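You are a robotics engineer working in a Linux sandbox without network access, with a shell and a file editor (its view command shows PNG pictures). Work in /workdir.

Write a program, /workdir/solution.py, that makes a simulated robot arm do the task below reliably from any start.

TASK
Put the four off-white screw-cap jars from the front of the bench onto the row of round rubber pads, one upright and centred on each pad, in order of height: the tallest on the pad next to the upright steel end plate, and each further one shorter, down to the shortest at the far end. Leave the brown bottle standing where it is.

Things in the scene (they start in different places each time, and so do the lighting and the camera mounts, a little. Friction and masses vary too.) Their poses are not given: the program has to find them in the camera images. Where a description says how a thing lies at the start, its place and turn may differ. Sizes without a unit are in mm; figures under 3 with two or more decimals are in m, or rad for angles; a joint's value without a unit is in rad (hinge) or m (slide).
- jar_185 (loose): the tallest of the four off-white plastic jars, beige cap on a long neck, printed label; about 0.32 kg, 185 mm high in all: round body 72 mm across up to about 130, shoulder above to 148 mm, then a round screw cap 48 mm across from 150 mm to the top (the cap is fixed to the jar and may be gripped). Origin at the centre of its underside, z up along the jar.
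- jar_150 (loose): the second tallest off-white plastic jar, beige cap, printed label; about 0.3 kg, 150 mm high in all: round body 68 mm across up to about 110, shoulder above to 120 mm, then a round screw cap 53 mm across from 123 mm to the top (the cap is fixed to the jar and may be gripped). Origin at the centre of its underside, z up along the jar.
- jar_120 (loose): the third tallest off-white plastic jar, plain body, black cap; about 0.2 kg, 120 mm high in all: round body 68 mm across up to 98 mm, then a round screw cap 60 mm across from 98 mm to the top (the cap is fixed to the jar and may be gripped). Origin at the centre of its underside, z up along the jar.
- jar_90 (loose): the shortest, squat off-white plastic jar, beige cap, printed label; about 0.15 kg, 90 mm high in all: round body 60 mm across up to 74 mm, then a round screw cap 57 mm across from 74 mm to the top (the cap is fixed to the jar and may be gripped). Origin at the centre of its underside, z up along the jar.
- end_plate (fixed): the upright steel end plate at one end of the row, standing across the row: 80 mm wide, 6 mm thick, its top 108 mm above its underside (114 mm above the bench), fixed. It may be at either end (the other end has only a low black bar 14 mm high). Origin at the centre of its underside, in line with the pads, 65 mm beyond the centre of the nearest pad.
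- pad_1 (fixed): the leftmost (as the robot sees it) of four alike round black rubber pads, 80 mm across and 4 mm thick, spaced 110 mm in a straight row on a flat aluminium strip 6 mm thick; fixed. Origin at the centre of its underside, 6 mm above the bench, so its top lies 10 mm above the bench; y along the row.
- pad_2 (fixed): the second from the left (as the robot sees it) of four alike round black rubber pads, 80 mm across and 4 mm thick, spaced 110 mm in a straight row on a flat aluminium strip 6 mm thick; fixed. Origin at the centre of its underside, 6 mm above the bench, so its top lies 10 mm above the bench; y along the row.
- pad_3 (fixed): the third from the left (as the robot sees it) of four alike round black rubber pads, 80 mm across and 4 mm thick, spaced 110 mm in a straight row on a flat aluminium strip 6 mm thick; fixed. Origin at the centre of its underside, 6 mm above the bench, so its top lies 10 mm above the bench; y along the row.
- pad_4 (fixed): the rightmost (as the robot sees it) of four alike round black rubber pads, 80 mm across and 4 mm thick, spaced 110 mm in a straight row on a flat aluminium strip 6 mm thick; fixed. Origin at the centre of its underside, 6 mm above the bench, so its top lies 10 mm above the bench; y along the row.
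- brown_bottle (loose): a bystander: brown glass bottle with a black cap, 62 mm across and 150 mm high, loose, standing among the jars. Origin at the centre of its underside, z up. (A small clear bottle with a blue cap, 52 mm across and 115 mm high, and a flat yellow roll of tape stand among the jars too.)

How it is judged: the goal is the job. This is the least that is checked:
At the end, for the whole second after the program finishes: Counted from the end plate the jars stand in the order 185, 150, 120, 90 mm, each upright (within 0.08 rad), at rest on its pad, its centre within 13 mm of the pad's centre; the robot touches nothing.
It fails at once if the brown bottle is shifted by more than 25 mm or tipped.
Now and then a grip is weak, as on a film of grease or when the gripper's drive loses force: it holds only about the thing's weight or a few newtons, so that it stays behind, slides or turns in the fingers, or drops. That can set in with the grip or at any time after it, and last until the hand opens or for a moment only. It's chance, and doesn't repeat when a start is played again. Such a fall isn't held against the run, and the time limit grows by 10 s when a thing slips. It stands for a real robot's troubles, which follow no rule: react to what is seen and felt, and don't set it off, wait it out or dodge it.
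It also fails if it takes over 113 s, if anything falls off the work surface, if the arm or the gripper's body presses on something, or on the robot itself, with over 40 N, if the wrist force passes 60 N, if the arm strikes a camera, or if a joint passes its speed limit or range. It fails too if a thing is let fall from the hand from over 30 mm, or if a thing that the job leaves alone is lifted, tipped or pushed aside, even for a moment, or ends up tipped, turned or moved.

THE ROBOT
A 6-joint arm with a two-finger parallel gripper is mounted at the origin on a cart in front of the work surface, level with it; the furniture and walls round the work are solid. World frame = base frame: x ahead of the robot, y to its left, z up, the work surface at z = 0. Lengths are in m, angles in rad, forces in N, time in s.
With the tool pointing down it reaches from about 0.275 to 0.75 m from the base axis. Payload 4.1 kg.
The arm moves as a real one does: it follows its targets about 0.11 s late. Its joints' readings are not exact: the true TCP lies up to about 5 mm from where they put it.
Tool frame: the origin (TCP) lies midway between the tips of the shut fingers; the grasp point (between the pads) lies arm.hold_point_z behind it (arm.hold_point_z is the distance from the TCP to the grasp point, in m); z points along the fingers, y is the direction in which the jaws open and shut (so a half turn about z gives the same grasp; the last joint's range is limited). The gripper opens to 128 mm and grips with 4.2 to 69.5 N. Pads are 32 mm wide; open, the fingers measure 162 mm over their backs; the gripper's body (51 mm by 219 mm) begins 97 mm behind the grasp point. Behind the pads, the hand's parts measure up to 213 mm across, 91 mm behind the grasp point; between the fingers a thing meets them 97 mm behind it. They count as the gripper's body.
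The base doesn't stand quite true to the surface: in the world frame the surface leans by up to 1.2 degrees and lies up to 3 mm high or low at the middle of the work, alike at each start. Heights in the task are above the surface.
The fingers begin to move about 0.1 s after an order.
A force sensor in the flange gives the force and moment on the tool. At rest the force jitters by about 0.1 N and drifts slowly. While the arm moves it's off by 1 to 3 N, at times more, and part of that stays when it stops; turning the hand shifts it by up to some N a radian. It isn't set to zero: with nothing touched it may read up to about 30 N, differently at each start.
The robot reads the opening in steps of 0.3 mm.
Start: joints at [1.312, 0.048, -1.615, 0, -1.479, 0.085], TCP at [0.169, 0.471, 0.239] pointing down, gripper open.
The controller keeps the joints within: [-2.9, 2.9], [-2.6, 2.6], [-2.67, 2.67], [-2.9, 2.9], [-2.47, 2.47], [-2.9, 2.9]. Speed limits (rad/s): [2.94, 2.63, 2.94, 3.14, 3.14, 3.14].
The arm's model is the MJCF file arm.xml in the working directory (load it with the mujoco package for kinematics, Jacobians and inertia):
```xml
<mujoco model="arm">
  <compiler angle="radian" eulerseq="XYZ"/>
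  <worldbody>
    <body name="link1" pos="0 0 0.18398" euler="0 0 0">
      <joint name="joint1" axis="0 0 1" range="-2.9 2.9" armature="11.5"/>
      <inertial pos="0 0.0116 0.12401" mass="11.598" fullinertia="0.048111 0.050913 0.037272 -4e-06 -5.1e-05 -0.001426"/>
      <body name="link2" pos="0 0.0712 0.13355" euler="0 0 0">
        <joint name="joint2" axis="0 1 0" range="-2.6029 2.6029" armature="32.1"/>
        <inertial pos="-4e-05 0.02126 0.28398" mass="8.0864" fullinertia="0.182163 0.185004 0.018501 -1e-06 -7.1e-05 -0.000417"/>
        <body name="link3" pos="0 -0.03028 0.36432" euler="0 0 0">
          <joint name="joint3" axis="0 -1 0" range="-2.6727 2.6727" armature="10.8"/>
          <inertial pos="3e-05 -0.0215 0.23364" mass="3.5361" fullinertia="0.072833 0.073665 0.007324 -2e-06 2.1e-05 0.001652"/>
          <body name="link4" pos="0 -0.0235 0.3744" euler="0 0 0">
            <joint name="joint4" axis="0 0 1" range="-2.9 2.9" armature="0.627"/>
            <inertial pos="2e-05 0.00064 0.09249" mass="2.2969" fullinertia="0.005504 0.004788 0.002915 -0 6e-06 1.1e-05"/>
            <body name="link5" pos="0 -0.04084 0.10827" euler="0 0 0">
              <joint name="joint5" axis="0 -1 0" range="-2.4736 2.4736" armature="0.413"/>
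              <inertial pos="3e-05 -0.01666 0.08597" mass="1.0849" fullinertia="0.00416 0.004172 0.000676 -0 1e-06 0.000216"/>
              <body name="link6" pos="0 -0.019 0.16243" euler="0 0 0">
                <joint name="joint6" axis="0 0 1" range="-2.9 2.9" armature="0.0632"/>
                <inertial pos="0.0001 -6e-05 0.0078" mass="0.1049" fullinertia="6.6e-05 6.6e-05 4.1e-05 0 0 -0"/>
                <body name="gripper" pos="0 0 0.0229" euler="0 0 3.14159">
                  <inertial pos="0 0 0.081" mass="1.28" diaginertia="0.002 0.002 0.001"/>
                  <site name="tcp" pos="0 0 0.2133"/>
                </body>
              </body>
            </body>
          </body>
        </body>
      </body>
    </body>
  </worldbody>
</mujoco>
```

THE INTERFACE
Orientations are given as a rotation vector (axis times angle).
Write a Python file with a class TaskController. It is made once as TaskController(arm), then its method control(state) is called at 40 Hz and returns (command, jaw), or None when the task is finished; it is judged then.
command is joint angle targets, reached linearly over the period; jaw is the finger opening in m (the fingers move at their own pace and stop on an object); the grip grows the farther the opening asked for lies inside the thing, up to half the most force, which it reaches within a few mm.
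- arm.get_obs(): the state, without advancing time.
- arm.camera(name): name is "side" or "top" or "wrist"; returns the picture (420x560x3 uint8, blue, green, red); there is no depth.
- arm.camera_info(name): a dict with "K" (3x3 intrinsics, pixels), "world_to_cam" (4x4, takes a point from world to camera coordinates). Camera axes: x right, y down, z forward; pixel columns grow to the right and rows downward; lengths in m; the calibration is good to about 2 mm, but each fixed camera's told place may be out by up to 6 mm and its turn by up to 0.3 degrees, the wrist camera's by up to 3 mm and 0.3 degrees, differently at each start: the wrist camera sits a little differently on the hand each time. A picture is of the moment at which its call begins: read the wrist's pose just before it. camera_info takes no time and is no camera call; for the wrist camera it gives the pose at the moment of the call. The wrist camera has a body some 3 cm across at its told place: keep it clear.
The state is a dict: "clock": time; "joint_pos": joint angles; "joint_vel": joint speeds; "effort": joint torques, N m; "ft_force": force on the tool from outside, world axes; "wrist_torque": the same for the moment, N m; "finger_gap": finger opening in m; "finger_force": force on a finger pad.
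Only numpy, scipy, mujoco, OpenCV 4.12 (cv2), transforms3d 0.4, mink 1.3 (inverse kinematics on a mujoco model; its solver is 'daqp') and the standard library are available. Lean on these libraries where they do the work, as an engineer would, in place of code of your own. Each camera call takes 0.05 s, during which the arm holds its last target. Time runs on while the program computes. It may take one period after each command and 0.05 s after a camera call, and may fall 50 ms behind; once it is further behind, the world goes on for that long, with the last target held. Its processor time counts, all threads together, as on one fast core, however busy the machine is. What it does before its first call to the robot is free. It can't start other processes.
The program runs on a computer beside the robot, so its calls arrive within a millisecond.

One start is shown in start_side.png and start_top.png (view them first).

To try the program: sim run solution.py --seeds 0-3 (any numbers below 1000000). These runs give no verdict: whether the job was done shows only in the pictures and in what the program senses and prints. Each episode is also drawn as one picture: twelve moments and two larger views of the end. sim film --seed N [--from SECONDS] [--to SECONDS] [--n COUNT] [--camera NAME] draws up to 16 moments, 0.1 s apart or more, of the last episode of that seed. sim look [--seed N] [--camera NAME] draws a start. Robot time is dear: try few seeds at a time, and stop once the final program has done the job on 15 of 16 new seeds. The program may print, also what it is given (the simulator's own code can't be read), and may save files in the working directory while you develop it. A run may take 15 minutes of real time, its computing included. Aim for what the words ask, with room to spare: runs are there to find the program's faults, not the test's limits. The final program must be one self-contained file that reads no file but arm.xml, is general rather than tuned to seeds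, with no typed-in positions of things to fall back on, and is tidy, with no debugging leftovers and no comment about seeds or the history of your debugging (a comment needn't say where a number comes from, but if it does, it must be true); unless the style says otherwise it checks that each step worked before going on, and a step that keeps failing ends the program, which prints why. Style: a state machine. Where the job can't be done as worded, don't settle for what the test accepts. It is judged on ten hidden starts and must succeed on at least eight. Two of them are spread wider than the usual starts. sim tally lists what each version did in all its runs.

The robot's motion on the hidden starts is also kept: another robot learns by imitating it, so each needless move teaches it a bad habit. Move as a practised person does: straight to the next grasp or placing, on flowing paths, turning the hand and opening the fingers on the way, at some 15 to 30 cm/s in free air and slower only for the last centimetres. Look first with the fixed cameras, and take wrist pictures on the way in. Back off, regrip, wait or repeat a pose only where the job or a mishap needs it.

View /workdir/start_side.png

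View /workdir/start_top.png

```bash
cd /workdir; ls -la; sim --help; sim run --help; sim look --help; nproc
```

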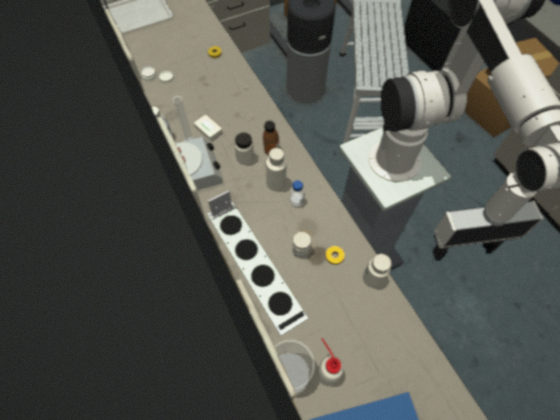

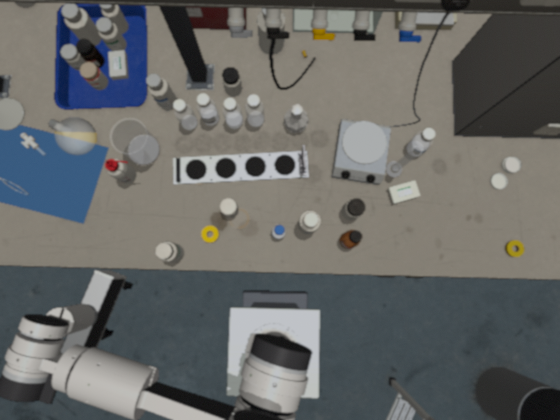

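```text
total 648
drwxr-xr-x  3 agent agent   4096 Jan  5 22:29 .
drwxr-xr-x 23 root  root    4096 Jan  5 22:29 ..
-rw-r--r--  1 agent agent   2093 Jan  1  1970 arm.xml
drwxr-xr-x  2 agent agent   4096 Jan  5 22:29 pics
-rw-r--r--  1 agent agent 366876 Jan  1  1970 start_side.png
-rw-r--r--  1 agent agent 274522 Jan  1  1970 start_top.png
usage: sim [-h] {run,look,film,tally} ...

positional arguments:
  {run,look,film,tally}

options:
  -h, --help            show this help message and exit
usage: sim run [-h] [--seeds SEEDS] [--film] program

positional arguments:
  program

options:
  -h, --help     show this help message and exit
  --seeds SEEDS
  --film
usage: sim look [-h] [--seed SEED] [--camera CAMERA]

options:
  -h, --help       show this help message and exit
  --seed SEED
  --camera CAMERA
4
```

```bash
cd /workdir; mkdir -p data; cat > probe.py <<'E'
import numpy as np, pickle, time, os
class TaskController:
    def __init__(s, arm): s.arm=arm
    def control(s, st):
        a=s.arm; d={'st':st}
        for n in ['top','side','wrist']:
            d[n]=(a.camera_info(n),a.camera(n))
        d['top2']=a.camera('top')
        k=len(os.listdir('/workdir/data'))
        fn='/workdir/data/s_%d.pkl'%time.time_ns()
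        pickle.dump(d,open(fn,'wb'))
        np.set_printoptions(precision=4,suppress=True)
        print(fn,a.hold_point_z,[x for x in dir(a) if x[0]!='_'])
        print(st)
        for n in ['top','side','wrist']:
            print(n,np.array(d[n][0]['K']).ravel(),'\n',np.linalg.inv(d[n][0]['world_to_cam']))
        return None
E
time sim run probe.py --seeds 0-1; ls data pics; sim look --seed 2; sim film --help
```

```text
seed 0: ran (1.5 s)
  peaks (forces smoothed over 0.04 s; joint_speed as a share of its limit): {'wrist_N': 0.05, 'joint_speed': 0.0}
  printed:
    /workdir/data/s_1799188175929101867.pkl 0.0115 ['Unreachable', 'camera', 'camera_info', 'get_obs', 'hold_point_z']
    {'clock': 0.0, 'joint_pos': array([ 1.3119,  0.0482, -1.6145,  0.0001, -1.4789,  0.0849]), 'joint_vel': array([ 0.0007, -0.0004, -0.0012, -0.0007, -0.0014,  0.0001]), 'effort': array([  0.2268, -37.3413,  32.0438,  -1.4481,  -0.0412,   0.027 ]), 'ft_force': array([ 3.3357,  5.8331, -9.7336]), 'wrist_torque': array([ 0.1451, -0.192 , -0.0648]), 'finger_force': 0.0, 'finger_gap': 0.128512}
    top [408.9228   0.     276.1711   0.     408.9228 213.6002   0.       0.
       1.    ] 
     [[ 0.0027 -0.9898  0.1425  0.3079]
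     [-0.9999 -0.0011  0.0108  0.005 ]
     [-0.0105 -0.1425 -0.9897  1.4773]
     [ 0.      0.      0.      1.    ]]
    side [425.6125   0.     279.0037   0.     425.6125 212.5729   0.       0.
       1.    ] 
     [[-0.9005  0.3818 -0.208   0.8019]
     [ 0.4348  0.7873 -0.4371  0.64  ]
     [-0.0031 -0.4841 -0.875   1.3349]
     [ 0.      0.      0.      1.    ]]
    wrist [424.9606   0.     283.7339   0.     424.9606 210.43     0.       0.
       1.    ] 
     [[ 0.9413 -0.329  -0.0752  0.2006]
     [-0.3375 -0.9183 -0.2071  0.5315]
     [-0.0009  0.2204 -0.9754  0.4318]
     [ 0.      0.      0.      1.    ]]
seed 1: ran (1.5 s)
  peaks (forces smoothed over 0.04 s; joint_speed as a share of its limit): {'wrist_N': 0.05, 'joint_speed': 0.0}
  printed:
    /workdir/data/s_1799188175994732154.pkl 0.0115 ['Unreachable', 'camera', 'camera_info', 'get_obs', 'hold_point_z']
    {'clock': 0.0, 'joint_pos': array([ 1.3119,  0.0482, -1.6145,  0.0001, -1.4789,  0.0849]), 'joint_vel': array([-0.0002,  0.0002, -0.001 , -0.0002,  0.0013,  0.0013]), 'effort': array([  0.2414, -37.4299,  32.0773,  -1.438 ,   0.0334,   0.0629]), 'ft_force': array([ 0.709 , -5.973 , -2.5211]), 'wrist_torque': array([-0.0595,  0.0244, -0.0657]), 'finger_force': 0.0, 'finger_gap': 0.128512}
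    top [408.9228   0.     276.1711   0.     408.9228 213.6002   0.       0.
       1.    ] 
     [[-0.0192 -0.9925  0.1205  0.3077]
     [-0.9998  0.0201  0.0067 -0.0056]
     [-0.0091 -0.1203 -0.9927  1.4727]
     [ 0.      0.      0.      1.    ]]
    side [425.6125   0.     279.0037   0.     425.6125 212.5729   0.       0.
       1.    ] 
     [[-0.8944  0.3928 -0.2141  0.8194]
     [ 0.4473  0.782  -0.434   0.6447]
     [-0.0031 -0.484  -0.8751  1.3583]
     [ 0.      0.      0.      1.    ]]
    wrist [424.9606   0.     283.7339   0.     424.9606 210.43     0.       0.
       1.    ] 
     [[ 0.9413 -0.329  -0.0752  0.2006]
     [-0.3375 -0.9183 -0.2071  0.5315]
     [-0.0009  0.2204 -0.9754  0.4318]
     [ 0.      0.      0.      1.    ]]
2 run
data:
s_1799188175929101867.pkl
s_1799188175994732154.pkl

pics:
picture: /workdir/pics/look_1.png
usage: sim film [-h] [--seed SEED] [--from START] [--to STOP] [--n N]
                [--camera CAMERA]

options:
  -h, --help       show this help message and exit
  --seed SEED
  --from START
  --to STOP
  --n N
  --camera CAMERA

real	0m6.816s
user	0m0.025s
sys	0m0.004s
```

```bash
cd /workdir; time sim run probe.py --seeds 2-23 > probe.log; grep -E "^seed|pkl" probe.log | head -8; cat > ren.py <<'E'
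import re,os
os.rename('data/s_1799188175929101867.pkl','data/p0.pkl');os.rename('data/s_1799188175994732154.pkl','data/p1.pkl')
t=open('probe.log').read()
for s,f in re.findall(r'seed (\d+):.*?(/workdir/data/s_\d+.pkl)',t,re.S): os.rename(f,'data/p%s.pkl'%s)
E
python ren.py; cat > mont.py <<'E'
import pickle,cv2,numpy as np
for nm,rg in (('a',range(12)),('b',range(12,24))):
  for cam,(x0,x1,y0,y1) in (('top',(110,440,70,300)),('side',(160,440,90,370))):
    ims=[]
    for s in rg:
        d=pickle.load(open(f'data/p{s}.pkl','rb'))
        im=cv2.resize(d[cam][1][y0:y1,x0:x1],None,fx=1.8,fy=1.8,interpolation=cv2.INTER_CUBIC)
        cv2.putText(im,str(s),(5,20),0,.7,(0,0,255),2);ims.append(im)
    c=3 if cam=='top' else 4
    cv2.imwrite(f'pics/m_{cam}_{nm}.png',np.vstack([np.hstack(ims[i:i+c]) for i in range(0,12,c)]))
E
python mont.py
```

View /workdir/pics/look_1.png

View /workdir/pics/m_top_a.png

View /workdir/pics/m_side_a.png

View /workdir/pics/m_top_b.png

```text
seed 2: ran (1.5 s)
    /workdir/data/s_1799188191286849832.pkl 0.0115 ['Unreachable', 'camera', 'camera_info', 'get_obs', 'hold_point_z']
seed 3: ran (1.5 s)
    /workdir/data/s_1799188191626631665.pkl 0.0115 ['Unreachable', 'camera', 'camera_info', 'get_obs', 'hold_point_z']
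seed 4: ran (1.5 s)
    /workdir/data/s_1799188192385144457.pkl 0.0115 ['Unreachable', 'camera', 'camera_info', 'get_obs', 'hold_point_z']
seed 5: ran (1.5 s)
    /workdir/data/s_1799188192308193232.pkl 0.0115 ['Unreachable', 'camera', 'camera_info', 'get_obs', 'hold_point_z']

real	0m36.419s
user	0m0.029s
sys	0m0.000s
```

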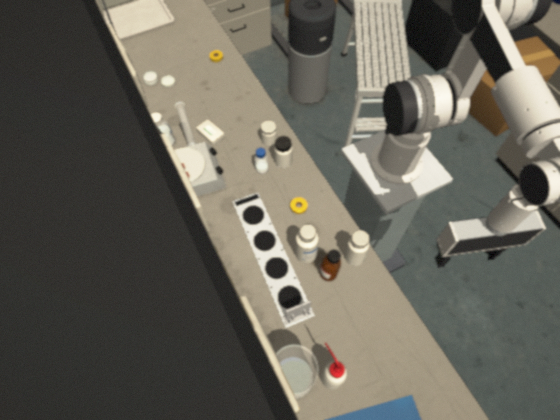

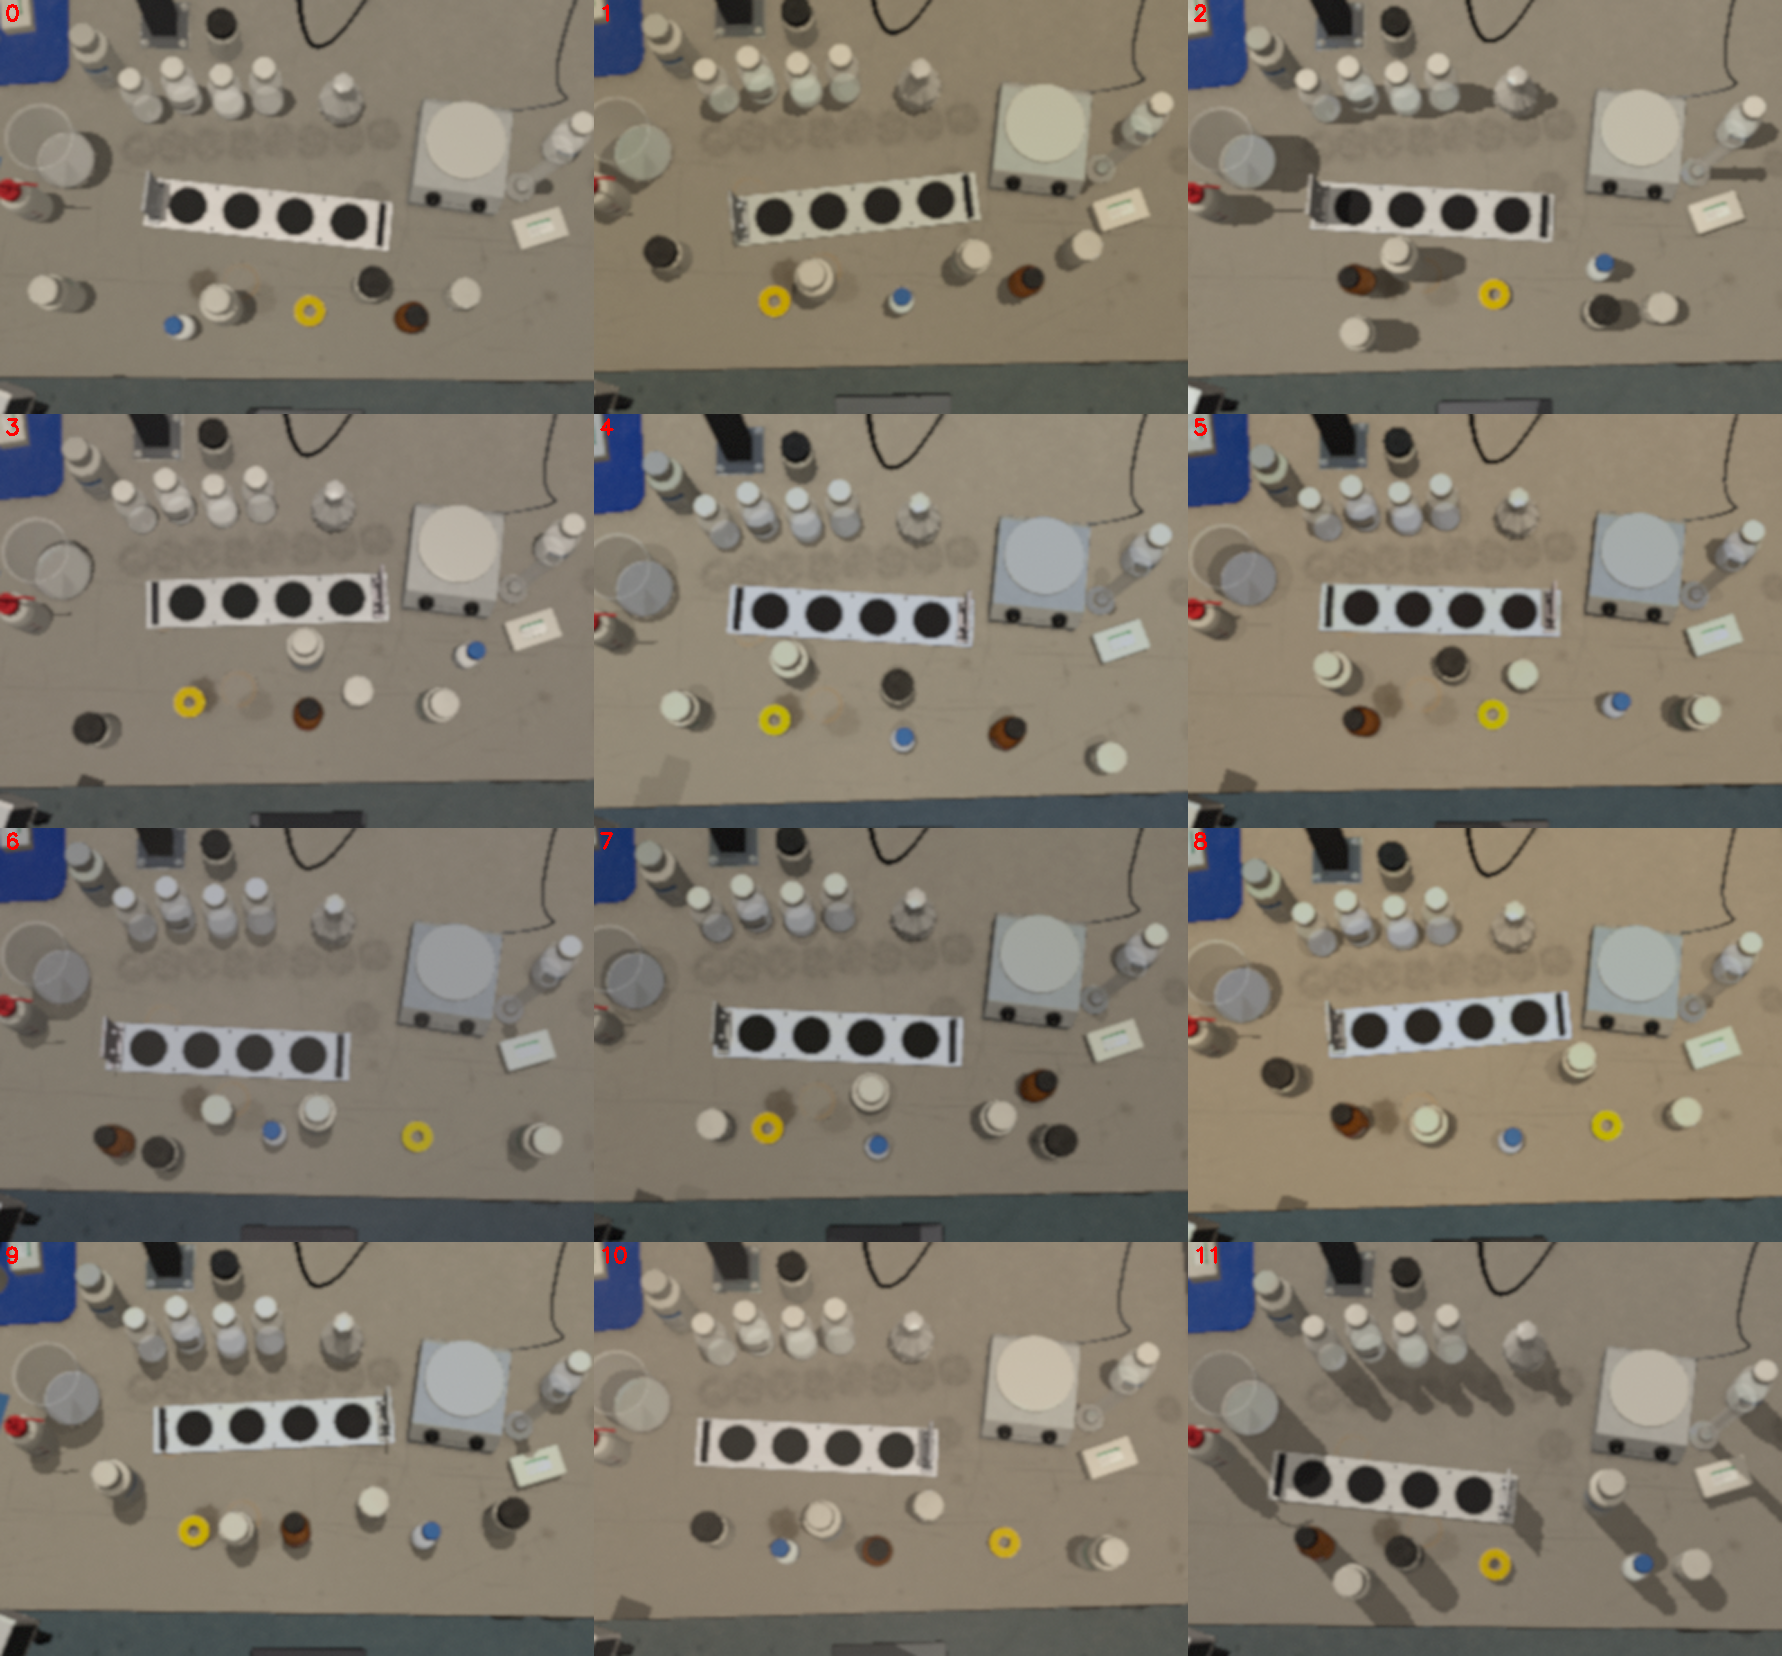

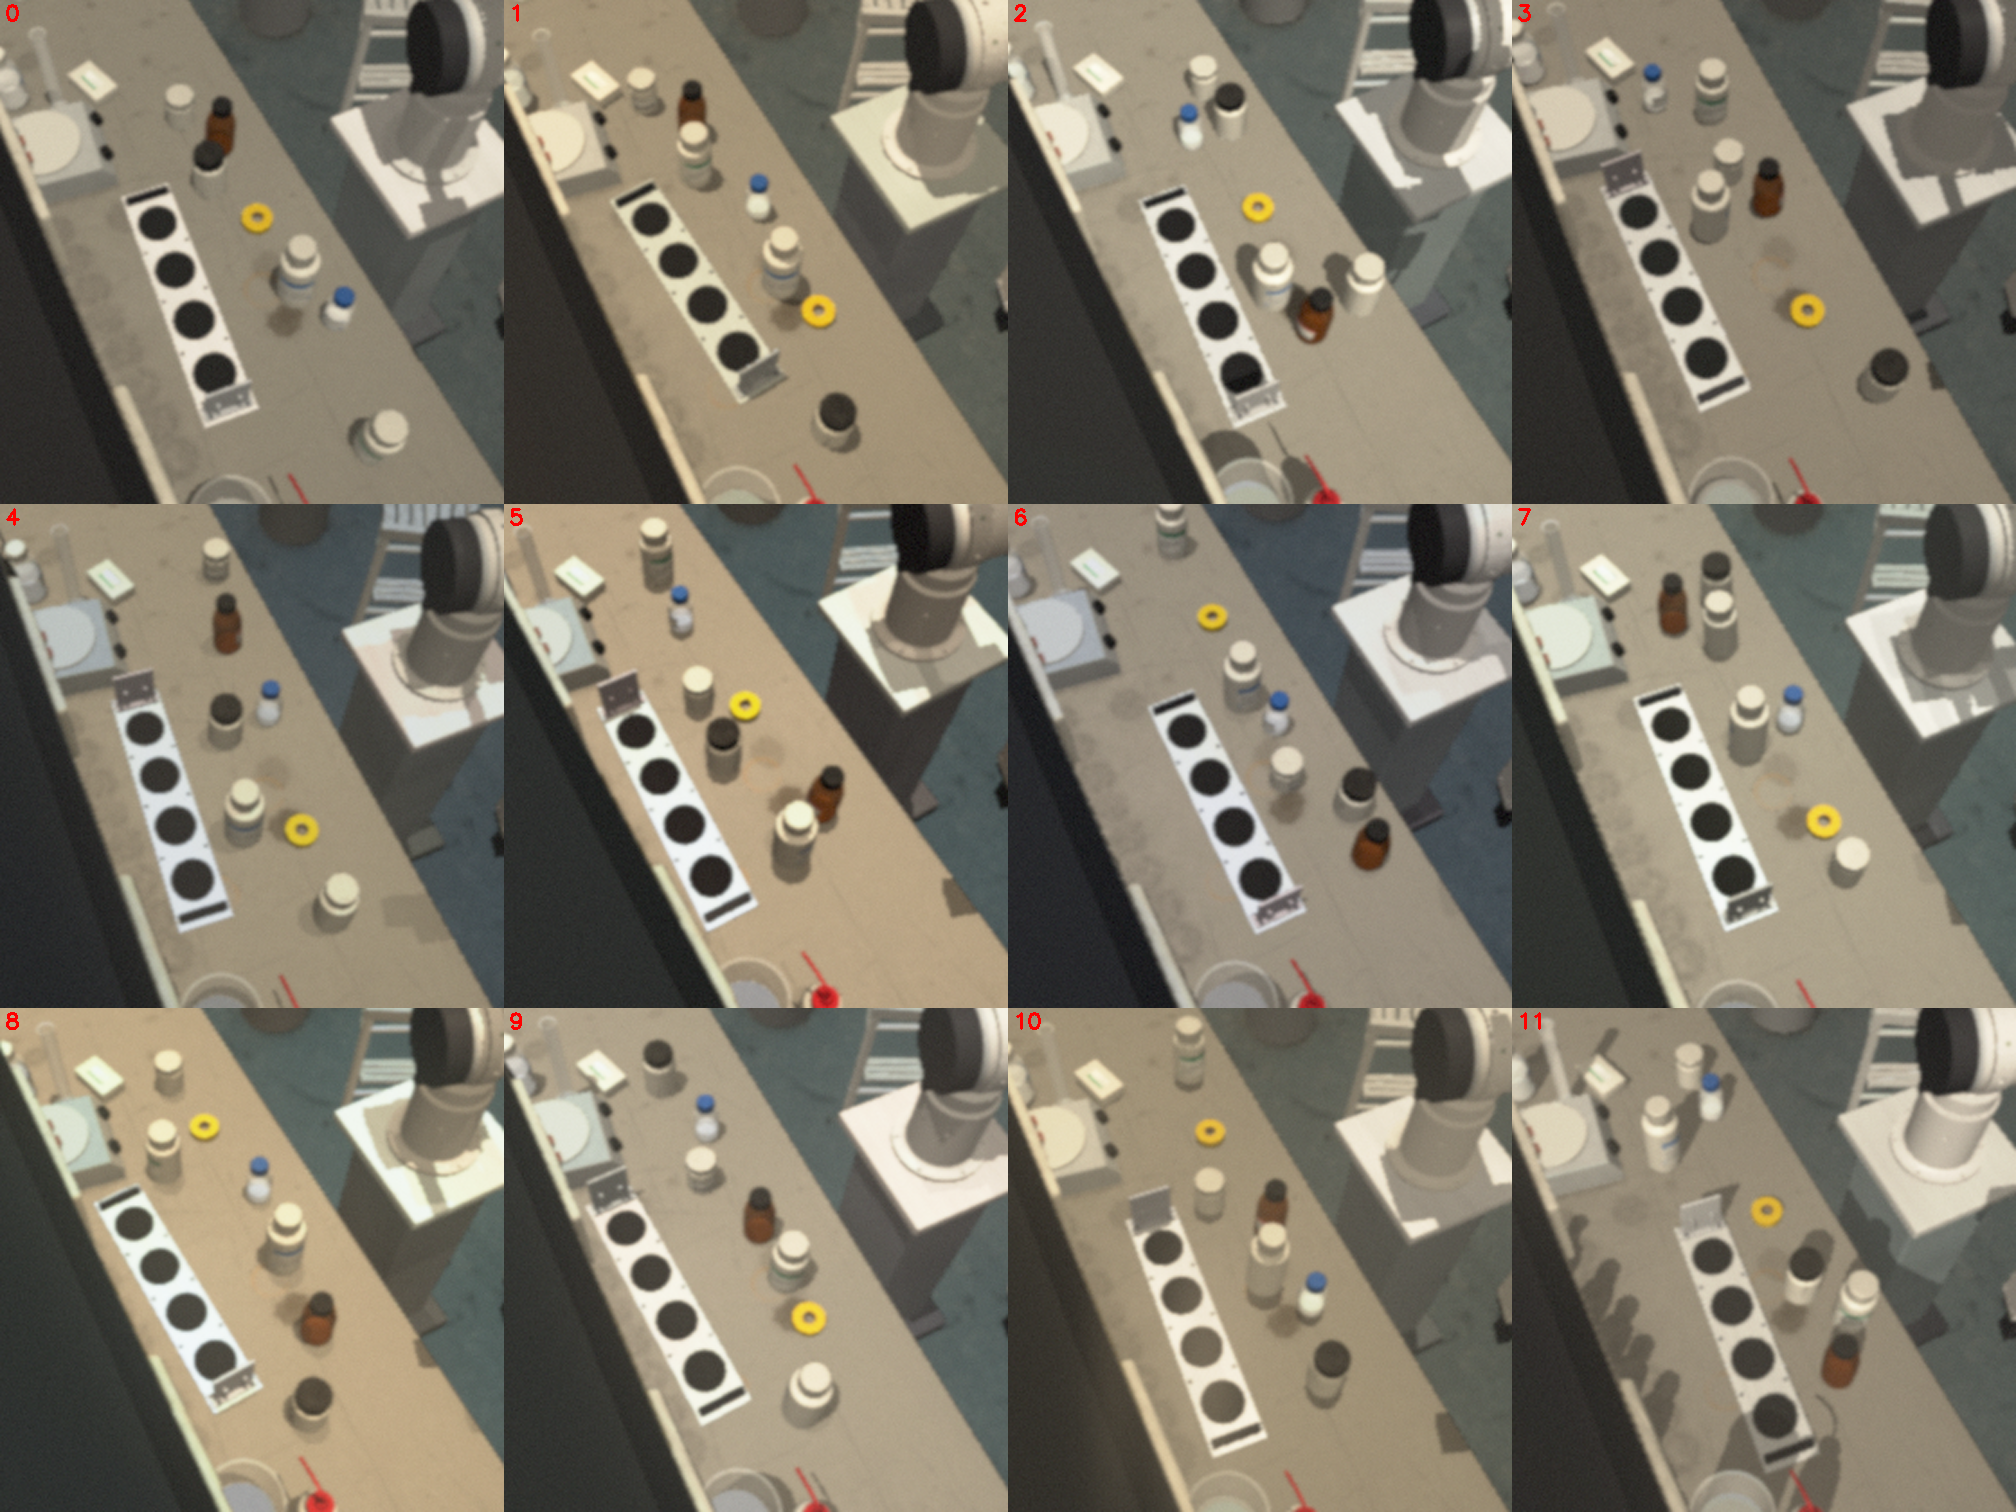

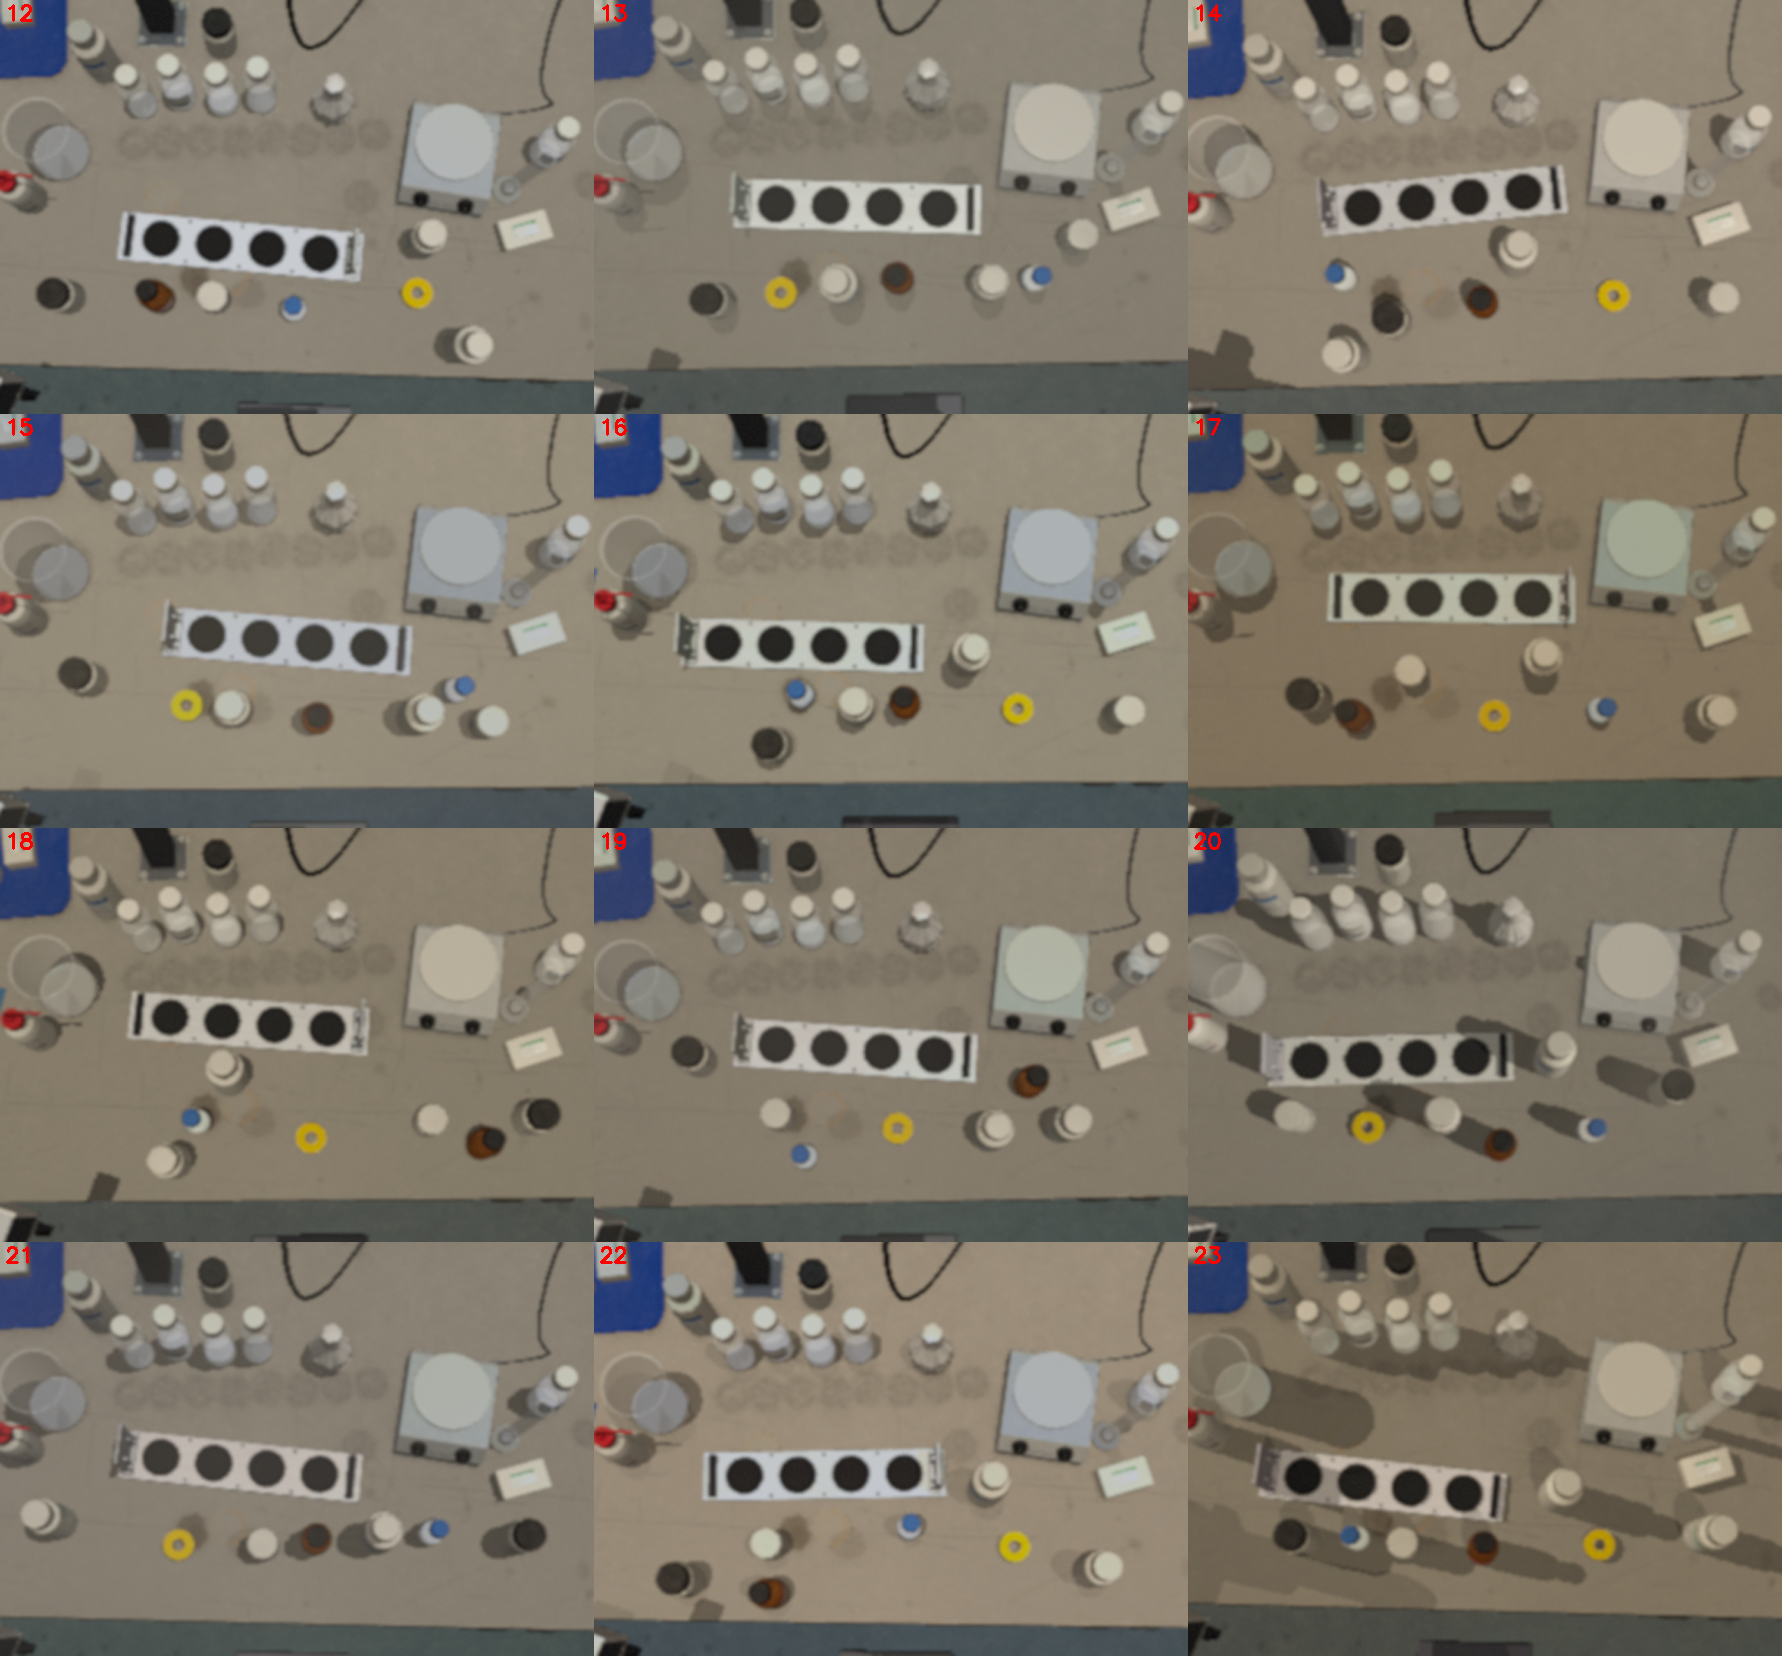

